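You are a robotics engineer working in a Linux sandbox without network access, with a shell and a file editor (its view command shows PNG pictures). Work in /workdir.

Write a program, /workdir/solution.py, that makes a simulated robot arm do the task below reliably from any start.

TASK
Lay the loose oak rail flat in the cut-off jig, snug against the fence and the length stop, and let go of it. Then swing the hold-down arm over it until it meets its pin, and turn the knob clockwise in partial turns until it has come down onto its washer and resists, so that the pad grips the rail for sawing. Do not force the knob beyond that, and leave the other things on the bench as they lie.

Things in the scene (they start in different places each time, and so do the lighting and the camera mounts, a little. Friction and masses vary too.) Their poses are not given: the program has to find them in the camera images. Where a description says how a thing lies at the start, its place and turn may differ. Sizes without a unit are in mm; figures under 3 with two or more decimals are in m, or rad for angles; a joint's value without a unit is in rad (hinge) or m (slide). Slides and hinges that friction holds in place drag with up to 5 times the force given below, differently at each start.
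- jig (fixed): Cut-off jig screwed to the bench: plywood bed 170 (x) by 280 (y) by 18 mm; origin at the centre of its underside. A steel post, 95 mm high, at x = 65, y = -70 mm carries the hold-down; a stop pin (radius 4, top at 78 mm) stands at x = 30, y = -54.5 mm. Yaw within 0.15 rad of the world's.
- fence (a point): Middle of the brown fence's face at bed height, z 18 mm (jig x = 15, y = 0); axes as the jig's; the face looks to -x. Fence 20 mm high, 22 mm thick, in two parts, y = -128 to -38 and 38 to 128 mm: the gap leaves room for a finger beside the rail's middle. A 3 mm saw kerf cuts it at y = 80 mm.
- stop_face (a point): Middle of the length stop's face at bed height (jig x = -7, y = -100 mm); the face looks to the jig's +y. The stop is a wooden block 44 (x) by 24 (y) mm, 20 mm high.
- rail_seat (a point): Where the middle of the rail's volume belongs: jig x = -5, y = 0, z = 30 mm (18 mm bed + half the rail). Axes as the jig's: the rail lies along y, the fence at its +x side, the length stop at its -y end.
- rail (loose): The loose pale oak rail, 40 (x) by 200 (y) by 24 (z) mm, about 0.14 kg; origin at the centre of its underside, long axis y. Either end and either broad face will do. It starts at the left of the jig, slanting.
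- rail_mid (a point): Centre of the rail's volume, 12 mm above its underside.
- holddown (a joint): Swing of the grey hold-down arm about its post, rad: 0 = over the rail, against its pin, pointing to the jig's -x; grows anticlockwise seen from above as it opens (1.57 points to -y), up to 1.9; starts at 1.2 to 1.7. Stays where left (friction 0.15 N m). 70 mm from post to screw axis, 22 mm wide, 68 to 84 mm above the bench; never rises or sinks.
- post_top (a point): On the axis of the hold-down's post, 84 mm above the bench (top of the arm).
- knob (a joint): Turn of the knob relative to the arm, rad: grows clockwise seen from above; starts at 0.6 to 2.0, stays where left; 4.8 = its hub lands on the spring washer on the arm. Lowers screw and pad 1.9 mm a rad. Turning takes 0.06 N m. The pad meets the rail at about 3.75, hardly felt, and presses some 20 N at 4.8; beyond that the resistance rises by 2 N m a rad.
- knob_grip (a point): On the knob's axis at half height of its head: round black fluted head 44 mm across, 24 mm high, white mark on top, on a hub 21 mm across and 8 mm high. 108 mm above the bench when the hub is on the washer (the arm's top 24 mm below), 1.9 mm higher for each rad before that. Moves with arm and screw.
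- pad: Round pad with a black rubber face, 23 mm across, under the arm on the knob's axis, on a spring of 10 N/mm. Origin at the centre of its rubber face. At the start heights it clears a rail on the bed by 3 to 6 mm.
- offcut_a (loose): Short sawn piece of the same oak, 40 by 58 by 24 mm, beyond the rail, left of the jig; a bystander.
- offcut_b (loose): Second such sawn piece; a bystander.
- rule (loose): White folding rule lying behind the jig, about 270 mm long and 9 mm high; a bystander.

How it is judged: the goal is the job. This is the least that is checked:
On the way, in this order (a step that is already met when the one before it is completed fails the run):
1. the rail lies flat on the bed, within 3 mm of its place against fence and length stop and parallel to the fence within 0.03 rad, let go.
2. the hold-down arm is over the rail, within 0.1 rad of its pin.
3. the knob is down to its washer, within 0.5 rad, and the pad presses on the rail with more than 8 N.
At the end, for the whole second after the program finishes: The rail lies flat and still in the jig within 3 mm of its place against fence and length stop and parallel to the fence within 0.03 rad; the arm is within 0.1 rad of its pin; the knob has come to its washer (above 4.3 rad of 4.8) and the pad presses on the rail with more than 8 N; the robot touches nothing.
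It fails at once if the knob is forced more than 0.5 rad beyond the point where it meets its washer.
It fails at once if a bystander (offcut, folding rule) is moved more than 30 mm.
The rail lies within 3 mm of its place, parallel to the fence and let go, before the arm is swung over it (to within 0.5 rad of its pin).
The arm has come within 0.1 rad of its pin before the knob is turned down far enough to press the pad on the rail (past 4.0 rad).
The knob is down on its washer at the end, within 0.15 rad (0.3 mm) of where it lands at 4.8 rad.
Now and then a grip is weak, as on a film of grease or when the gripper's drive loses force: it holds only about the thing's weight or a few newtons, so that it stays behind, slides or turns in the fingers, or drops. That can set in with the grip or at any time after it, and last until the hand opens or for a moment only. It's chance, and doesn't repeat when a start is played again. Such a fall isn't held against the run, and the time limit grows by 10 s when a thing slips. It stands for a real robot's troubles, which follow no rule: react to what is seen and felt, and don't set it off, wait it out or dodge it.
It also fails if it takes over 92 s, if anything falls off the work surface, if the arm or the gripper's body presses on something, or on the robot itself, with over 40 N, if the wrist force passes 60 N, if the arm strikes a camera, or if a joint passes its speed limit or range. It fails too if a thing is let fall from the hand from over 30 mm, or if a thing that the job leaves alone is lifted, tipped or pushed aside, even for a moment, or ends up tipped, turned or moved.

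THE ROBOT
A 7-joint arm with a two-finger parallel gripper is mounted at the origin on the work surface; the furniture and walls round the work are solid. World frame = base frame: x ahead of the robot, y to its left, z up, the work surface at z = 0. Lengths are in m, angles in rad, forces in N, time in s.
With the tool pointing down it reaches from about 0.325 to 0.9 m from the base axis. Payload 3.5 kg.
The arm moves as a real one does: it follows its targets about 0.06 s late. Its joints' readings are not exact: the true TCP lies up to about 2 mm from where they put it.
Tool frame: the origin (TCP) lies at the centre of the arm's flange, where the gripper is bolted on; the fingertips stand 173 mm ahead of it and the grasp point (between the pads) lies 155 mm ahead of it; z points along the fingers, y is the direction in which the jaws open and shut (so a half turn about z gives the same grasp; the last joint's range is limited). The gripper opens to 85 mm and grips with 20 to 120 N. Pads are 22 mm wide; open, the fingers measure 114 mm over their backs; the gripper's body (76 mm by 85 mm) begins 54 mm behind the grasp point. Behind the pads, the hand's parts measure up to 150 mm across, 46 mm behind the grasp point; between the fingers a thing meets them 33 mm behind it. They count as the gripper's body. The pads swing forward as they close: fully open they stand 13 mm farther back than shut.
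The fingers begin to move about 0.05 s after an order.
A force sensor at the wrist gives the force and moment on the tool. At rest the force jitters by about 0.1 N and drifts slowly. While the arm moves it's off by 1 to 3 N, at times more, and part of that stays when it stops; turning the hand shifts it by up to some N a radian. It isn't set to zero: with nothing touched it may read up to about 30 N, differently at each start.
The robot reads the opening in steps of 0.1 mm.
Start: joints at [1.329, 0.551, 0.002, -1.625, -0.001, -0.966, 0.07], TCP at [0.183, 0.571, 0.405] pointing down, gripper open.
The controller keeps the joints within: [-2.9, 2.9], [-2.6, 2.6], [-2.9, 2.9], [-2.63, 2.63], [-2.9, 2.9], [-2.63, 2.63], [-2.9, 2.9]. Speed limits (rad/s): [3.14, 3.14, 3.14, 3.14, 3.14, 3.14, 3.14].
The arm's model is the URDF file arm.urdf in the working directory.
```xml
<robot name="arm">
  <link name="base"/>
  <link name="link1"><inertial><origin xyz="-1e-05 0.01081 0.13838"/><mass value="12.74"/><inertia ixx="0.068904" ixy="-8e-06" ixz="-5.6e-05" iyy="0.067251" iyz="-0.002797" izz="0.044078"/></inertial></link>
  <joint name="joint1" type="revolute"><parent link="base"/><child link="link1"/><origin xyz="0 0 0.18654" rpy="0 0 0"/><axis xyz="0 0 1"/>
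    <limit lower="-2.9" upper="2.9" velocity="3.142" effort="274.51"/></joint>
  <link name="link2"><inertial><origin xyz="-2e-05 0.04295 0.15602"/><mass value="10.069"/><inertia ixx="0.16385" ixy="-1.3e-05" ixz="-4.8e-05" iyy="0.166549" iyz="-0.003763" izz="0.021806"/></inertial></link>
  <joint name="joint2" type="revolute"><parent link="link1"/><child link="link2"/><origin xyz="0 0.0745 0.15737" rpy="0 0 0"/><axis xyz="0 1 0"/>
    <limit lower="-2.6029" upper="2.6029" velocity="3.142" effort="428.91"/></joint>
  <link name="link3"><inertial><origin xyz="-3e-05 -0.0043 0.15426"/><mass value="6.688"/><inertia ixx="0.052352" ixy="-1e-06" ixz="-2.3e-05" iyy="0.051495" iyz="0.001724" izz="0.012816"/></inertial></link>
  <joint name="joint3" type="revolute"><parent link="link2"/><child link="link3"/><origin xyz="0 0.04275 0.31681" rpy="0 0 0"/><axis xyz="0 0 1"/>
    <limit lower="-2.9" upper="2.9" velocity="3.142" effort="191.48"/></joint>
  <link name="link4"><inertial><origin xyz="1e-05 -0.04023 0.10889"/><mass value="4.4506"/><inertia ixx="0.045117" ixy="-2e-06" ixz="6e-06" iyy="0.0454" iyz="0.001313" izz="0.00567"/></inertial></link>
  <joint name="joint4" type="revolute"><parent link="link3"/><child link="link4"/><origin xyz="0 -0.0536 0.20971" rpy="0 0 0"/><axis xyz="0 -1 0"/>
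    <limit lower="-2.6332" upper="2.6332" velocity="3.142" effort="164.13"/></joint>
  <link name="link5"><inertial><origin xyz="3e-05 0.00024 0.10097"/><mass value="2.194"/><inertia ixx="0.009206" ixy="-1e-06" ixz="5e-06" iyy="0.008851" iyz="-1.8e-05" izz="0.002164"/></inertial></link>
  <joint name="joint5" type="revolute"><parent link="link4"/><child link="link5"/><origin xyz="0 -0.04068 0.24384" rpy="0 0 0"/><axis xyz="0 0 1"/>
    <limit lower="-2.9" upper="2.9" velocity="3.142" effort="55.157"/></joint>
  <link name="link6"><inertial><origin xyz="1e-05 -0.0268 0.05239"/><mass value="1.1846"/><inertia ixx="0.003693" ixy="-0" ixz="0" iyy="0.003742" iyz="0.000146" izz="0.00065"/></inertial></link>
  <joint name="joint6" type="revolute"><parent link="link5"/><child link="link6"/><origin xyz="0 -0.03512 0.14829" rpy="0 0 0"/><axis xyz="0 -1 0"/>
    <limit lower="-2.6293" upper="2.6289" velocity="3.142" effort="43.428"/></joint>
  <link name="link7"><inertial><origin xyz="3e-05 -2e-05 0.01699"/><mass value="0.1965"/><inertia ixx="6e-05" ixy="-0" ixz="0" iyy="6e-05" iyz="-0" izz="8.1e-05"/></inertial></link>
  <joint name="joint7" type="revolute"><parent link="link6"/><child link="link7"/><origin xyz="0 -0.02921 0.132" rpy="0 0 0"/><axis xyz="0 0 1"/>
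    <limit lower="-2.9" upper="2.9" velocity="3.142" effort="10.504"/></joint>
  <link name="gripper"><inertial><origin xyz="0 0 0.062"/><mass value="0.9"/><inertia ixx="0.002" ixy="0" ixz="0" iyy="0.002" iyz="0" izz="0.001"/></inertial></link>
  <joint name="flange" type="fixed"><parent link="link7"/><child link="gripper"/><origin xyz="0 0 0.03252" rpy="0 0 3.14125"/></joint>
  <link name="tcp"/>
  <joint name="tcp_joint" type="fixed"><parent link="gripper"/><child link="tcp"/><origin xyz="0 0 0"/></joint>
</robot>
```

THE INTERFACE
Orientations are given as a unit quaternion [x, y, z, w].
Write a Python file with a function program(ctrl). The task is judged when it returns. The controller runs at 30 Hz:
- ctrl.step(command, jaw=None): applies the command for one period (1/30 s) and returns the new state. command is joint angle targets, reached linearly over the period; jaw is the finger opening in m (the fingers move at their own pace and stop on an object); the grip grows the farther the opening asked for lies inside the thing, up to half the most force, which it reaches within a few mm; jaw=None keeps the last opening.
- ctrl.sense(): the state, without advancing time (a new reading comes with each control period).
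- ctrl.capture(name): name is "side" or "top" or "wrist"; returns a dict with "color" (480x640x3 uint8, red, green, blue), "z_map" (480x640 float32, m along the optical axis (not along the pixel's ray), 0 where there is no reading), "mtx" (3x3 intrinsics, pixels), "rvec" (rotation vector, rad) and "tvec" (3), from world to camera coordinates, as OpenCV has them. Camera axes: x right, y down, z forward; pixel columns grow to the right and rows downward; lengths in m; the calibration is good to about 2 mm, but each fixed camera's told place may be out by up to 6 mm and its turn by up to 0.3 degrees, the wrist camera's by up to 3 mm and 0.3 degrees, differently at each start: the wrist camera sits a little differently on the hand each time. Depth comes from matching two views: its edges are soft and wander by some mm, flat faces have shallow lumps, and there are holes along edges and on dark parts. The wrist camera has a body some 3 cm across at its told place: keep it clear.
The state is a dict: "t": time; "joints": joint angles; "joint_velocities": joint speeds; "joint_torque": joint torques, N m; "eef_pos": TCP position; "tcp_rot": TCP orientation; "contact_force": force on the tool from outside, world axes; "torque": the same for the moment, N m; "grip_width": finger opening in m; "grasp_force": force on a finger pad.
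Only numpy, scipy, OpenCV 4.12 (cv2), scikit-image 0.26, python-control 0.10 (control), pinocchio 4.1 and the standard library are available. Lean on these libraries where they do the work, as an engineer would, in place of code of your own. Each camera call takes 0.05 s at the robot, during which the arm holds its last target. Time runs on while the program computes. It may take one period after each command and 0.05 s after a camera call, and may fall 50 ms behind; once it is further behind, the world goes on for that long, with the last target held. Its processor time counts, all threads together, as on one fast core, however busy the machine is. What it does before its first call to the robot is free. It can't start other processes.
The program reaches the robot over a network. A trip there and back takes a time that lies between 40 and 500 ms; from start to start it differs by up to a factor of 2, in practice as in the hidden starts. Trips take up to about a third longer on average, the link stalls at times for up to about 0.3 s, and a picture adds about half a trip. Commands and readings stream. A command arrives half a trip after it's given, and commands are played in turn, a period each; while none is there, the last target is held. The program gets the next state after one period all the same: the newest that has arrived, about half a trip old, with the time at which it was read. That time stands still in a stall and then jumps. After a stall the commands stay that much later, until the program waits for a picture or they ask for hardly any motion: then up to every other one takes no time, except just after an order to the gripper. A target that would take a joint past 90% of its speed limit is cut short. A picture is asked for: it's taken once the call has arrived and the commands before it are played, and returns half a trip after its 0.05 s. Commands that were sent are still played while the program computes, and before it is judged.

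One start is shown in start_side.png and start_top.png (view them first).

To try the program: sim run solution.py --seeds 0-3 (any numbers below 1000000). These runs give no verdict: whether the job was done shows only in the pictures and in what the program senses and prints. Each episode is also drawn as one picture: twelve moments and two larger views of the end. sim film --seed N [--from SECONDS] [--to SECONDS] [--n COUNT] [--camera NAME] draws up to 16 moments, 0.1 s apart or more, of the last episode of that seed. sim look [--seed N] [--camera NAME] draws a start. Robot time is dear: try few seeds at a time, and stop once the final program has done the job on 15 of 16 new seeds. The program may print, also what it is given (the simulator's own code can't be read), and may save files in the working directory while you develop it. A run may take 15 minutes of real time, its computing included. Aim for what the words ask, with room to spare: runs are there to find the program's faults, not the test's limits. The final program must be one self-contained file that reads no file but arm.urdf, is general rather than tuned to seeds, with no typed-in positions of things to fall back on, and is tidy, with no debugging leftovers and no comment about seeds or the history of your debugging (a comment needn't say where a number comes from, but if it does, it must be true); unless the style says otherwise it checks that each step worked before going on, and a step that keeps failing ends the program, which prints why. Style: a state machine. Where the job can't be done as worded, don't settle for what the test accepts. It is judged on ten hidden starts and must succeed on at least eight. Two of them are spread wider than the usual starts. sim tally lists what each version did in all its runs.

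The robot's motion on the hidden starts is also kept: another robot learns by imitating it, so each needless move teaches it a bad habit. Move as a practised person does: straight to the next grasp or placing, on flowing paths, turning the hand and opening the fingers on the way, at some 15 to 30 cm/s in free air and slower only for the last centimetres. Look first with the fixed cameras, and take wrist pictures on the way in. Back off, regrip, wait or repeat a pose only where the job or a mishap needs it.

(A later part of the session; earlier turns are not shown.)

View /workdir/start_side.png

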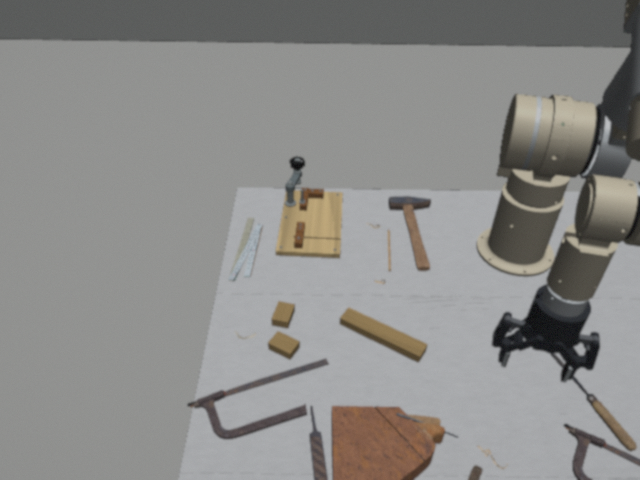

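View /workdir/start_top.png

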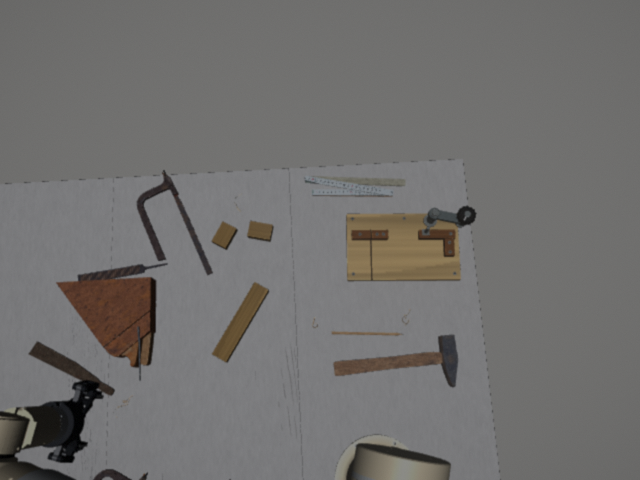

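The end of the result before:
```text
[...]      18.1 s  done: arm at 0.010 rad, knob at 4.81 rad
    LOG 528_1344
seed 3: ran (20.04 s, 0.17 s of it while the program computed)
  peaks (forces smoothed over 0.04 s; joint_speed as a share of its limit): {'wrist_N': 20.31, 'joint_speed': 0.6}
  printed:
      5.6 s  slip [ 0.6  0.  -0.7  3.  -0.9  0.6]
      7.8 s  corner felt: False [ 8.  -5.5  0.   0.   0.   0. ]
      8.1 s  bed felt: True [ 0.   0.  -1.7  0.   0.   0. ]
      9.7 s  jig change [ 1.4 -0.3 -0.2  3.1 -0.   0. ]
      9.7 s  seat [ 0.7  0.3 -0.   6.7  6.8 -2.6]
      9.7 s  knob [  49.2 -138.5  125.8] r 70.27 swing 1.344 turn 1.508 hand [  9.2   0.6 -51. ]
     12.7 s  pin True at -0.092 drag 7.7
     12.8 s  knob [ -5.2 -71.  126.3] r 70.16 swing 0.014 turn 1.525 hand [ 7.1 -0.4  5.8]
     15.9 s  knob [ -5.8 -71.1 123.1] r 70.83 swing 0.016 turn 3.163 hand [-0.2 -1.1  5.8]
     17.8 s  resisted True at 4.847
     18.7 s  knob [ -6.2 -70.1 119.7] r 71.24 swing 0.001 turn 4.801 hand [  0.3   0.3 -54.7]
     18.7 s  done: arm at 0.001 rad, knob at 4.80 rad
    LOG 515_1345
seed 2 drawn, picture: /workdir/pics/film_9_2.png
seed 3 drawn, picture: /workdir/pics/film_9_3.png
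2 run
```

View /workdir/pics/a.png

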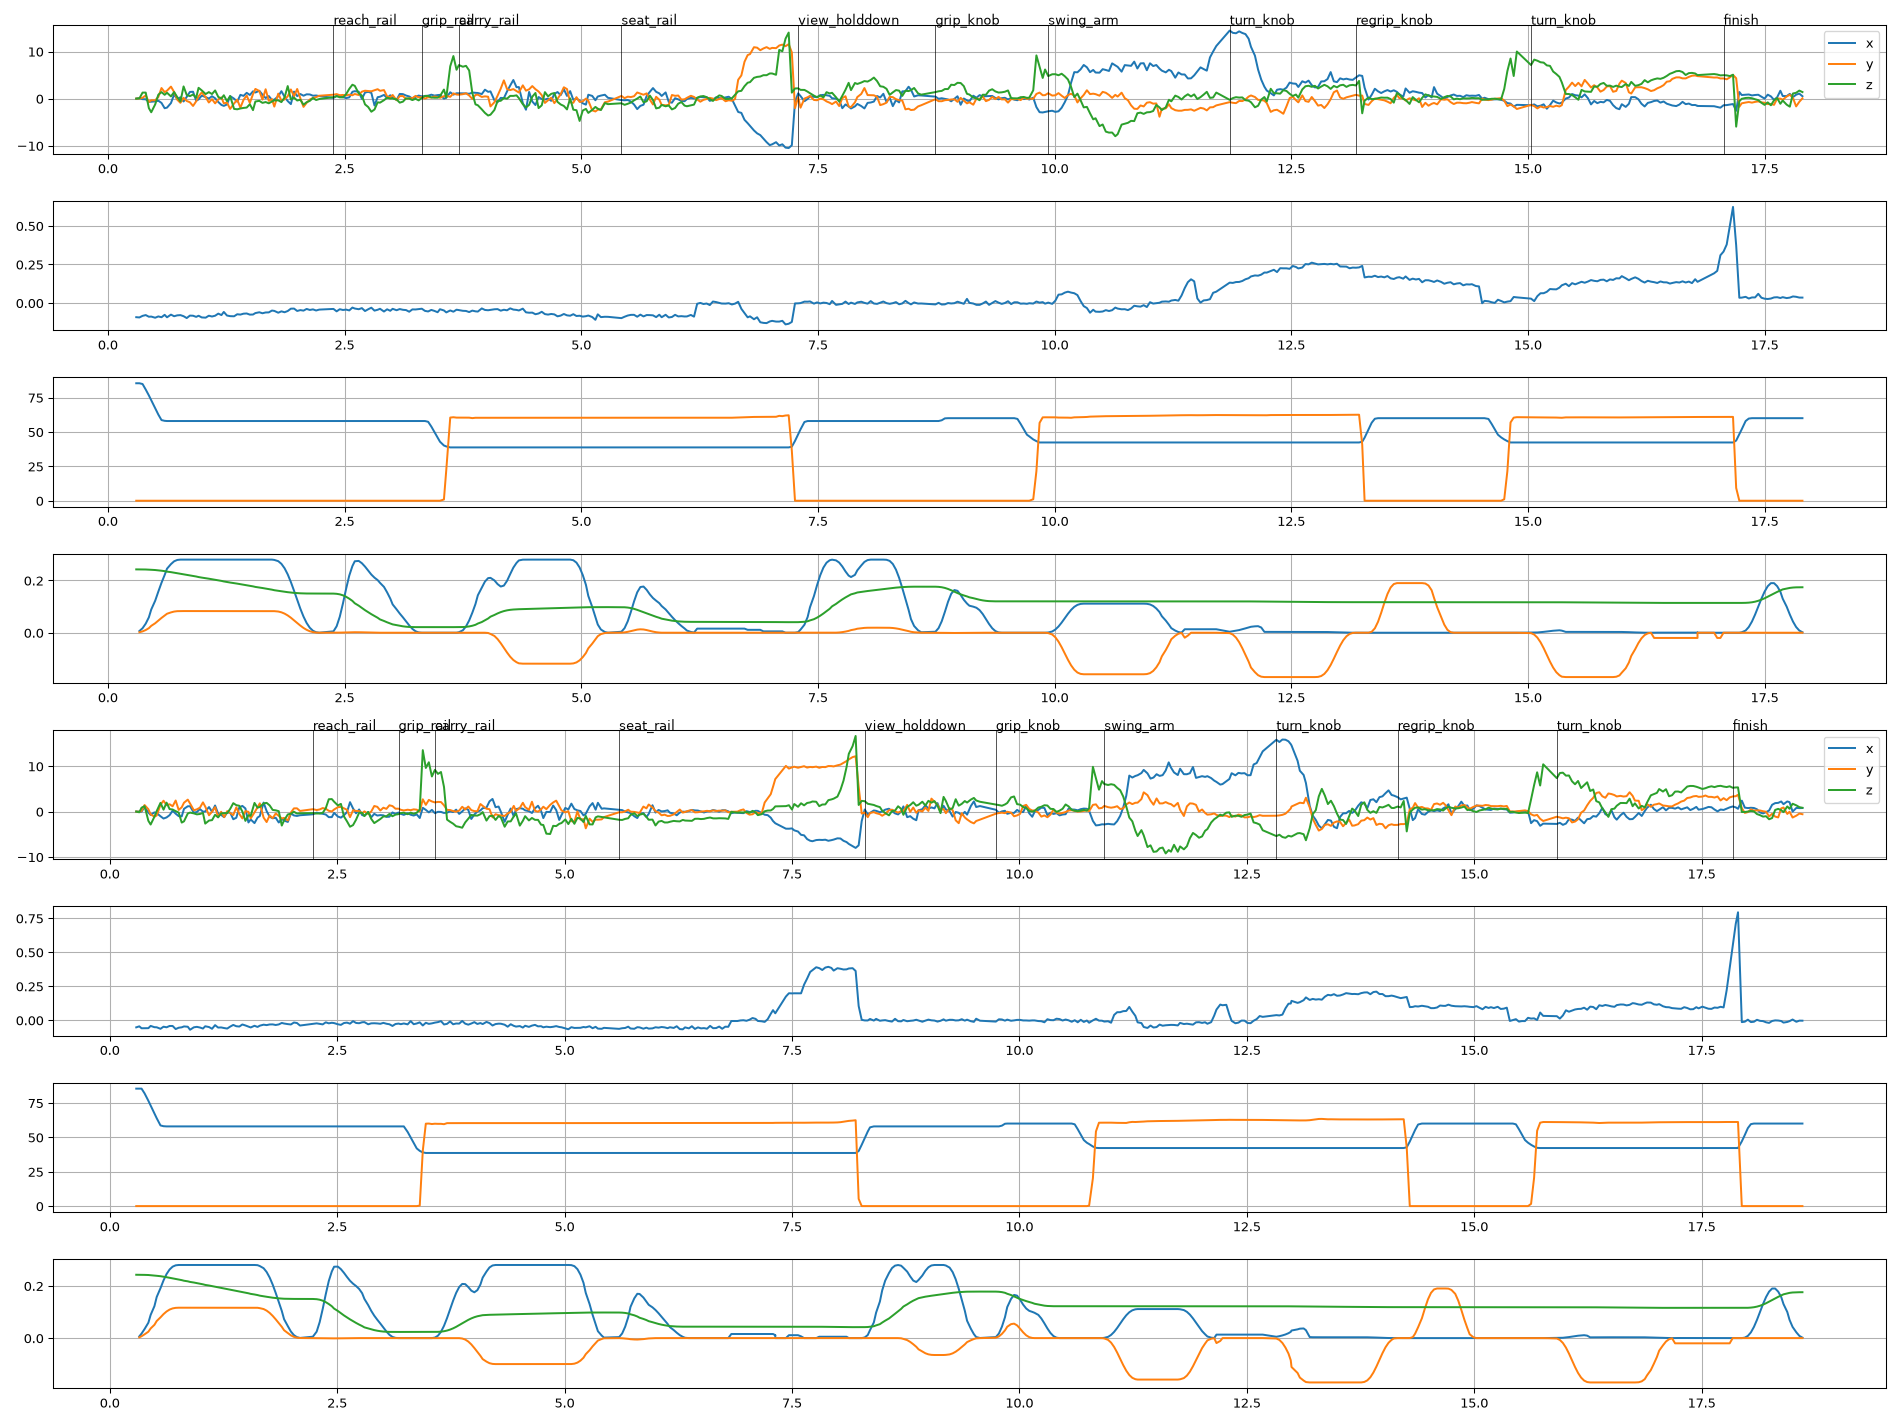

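```bash
cd /workdir; python - <<'E'
import pickle,numpy as np,cv2
ims=[]
for tag in('528_1344','515_1345'):
    L,P=pickle.load(open('logs/%s.pkl'%tag,'rb'))
    i=[k for k,l in enumerate(L) if l[5]=='finish'][0]
    for l in L[i-16:i+6]: print('%.3f cmd %.4f meas %.4f Mz %.3f jt %.3f w %.1f'%(l[2]['t'],l[0][6],l[2]['joints'][6],l[2]['torque'][2]-l[4][5],l[2]['joint_torque'][6],l[2]['grip_width']*1e3))
    print()
    ims.append(np.hstack([P[k][1]['color'][...,::-1] for k in (2,3,5)]))
    last=P[-1][1]['color'][...,::-1]
cv2.imwrite('pics/b.png',np.vstack(ims))
E
```

View /workdir/pics/b.png

```text
16.525 cmd 2.2200 meas 2.1992 Mz 0.130 jt 0.236 w 42.4
16.567 cmd 2.2267 meas 2.2075 Mz 0.135 jt 0.217 w 42.4
16.600 cmd 2.2333 meas 2.2142 Mz 0.133 jt 0.208 w 42.4
16.633 cmd 2.2400 meas 2.2208 Mz 0.141 jt 0.198 w 42.4
16.667 cmd 2.2466 meas 2.2275 Mz 0.133 jt 0.219 w 42.4
16.700 cmd 2.2533 meas 2.2341 Mz 0.139 jt 0.255 w 42.4
16.733 cmd 2.2600 meas 2.2408 Mz 0.129 jt 0.264 w 42.4
16.767 cmd 2.2666 meas 2.2475 Mz 0.154 jt 0.258 w 42.4
16.792 cmd 2.2733 meas 2.2524 Mz 0.137 jt 0.242 w 42.4
16.792 cmd 2.2799 meas 2.2524 Mz 0.137 jt 0.242 w 42.4
16.792 cmd 2.2799 meas 2.2524 Mz 0.137 jt 0.242 w 42.4
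16.792 cmd 2.2799 meas 2.2524 Mz 0.137 jt 0.242 w 42.4
16.792 cmd 2.2799 meas 2.2524 Mz 0.137 jt 0.242 w 42.4
16.967 cmd 2.2799 meas 2.2722 Mz 0.192 jt 0.288 w 42.4
17.000 cmd 2.2865 meas 2.2727 Mz 0.208 jt 0.449 w 42.4
17.033 cmd 2.2932 meas 2.2755 Mz 0.310 jt 0.278 w 42.4
17.067 cmd 2.2932 meas 2.2767 Mz 0.333 jt 0.421 w 42.4
17.100 cmd 2.2932 meas 2.2776 Mz 0.379 jt 0.574 w 42.4
17.133 cmd 2.2932 meas 2.2809 Mz 0.502 jt 0.624 w 42.4
17.167 cmd 2.2932 meas 2.2849 Mz 0.623 jt 0.575 w 42.4
17.200 cmd 2.2932 meas 2.2890 Mz 0.374 jt 0.637 w 43.7
17.233 cmd 2.2932 meas 2.2936 Mz 0.034 jt -0.025 w 48.3

17.308 cmd 2.1997 meas 2.1808 Mz 0.096 jt 0.249 w 42.2
17.342 cmd 2.2063 meas 2.1871 Mz 0.090 jt 0.233 w 42.2
17.375 cmd 2.2130 meas 2.1936 Mz 0.080 jt 0.257 w 42.2
17.408 cmd 2.2197 meas 2.2002 Mz 0.081 jt 0.239 w 42.2
17.442 cmd 2.2263 meas 2.2069 Mz 0.096 jt 0.221 w 42.2
17.467 cmd 2.2330 meas 2.2119 Mz 0.087 jt 0.229 w 42.2
17.508 cmd 2.2397 meas 2.2202 Mz 0.100 jt 0.207 w 42.2
17.542 cmd 2.2463 meas 2.2269 Mz 0.092 jt 0.215 w 42.2
17.575 cmd 2.2530 meas 2.2335 Mz 0.085 jt 0.204 w 42.2
17.608 cmd 2.2597 meas 2.2402 Mz 0.084 jt 0.244 w 42.2
17.642 cmd 2.2663 meas 2.2468 Mz 0.093 jt 0.223 w 42.2
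17.675 cmd 2.2730 meas 2.2535 Mz 0.091 jt 0.218 w 42.2
17.708 cmd 2.2797 meas 2.2602 Mz 0.099 jt 0.210 w 42.2
17.742 cmd 2.2863 meas 2.2668 Mz 0.094 jt 0.236 w 42.2
17.775 cmd 2.2930 meas 2.2725 Mz 0.220 jt 0.343 w 42.2
17.808 cmd 2.2997 meas 2.2777 Mz 0.381 jt 0.505 w 42.2
17.842 cmd 2.2997 meas 2.2829 Mz 0.548 jt 0.704 w 42.2
17.875 cmd 2.2997 meas 2.2879 Mz 0.708 jt 0.743 w 42.2
17.900 cmd 2.2997 meas 2.2902 Mz 0.794 jt 0.846 w 42.2
17.942 cmd 2.2997 meas 2.3000 Mz -0.014 jt -0.232 w 47.1
17.975 cmd 2.2997 meas 2.3001 Mz -0.011 jt -0.021 w 51.8
18.008 cmd 2.2997 meas 2.3001 Mz 0.004 jt 0.011 w 56.7
```

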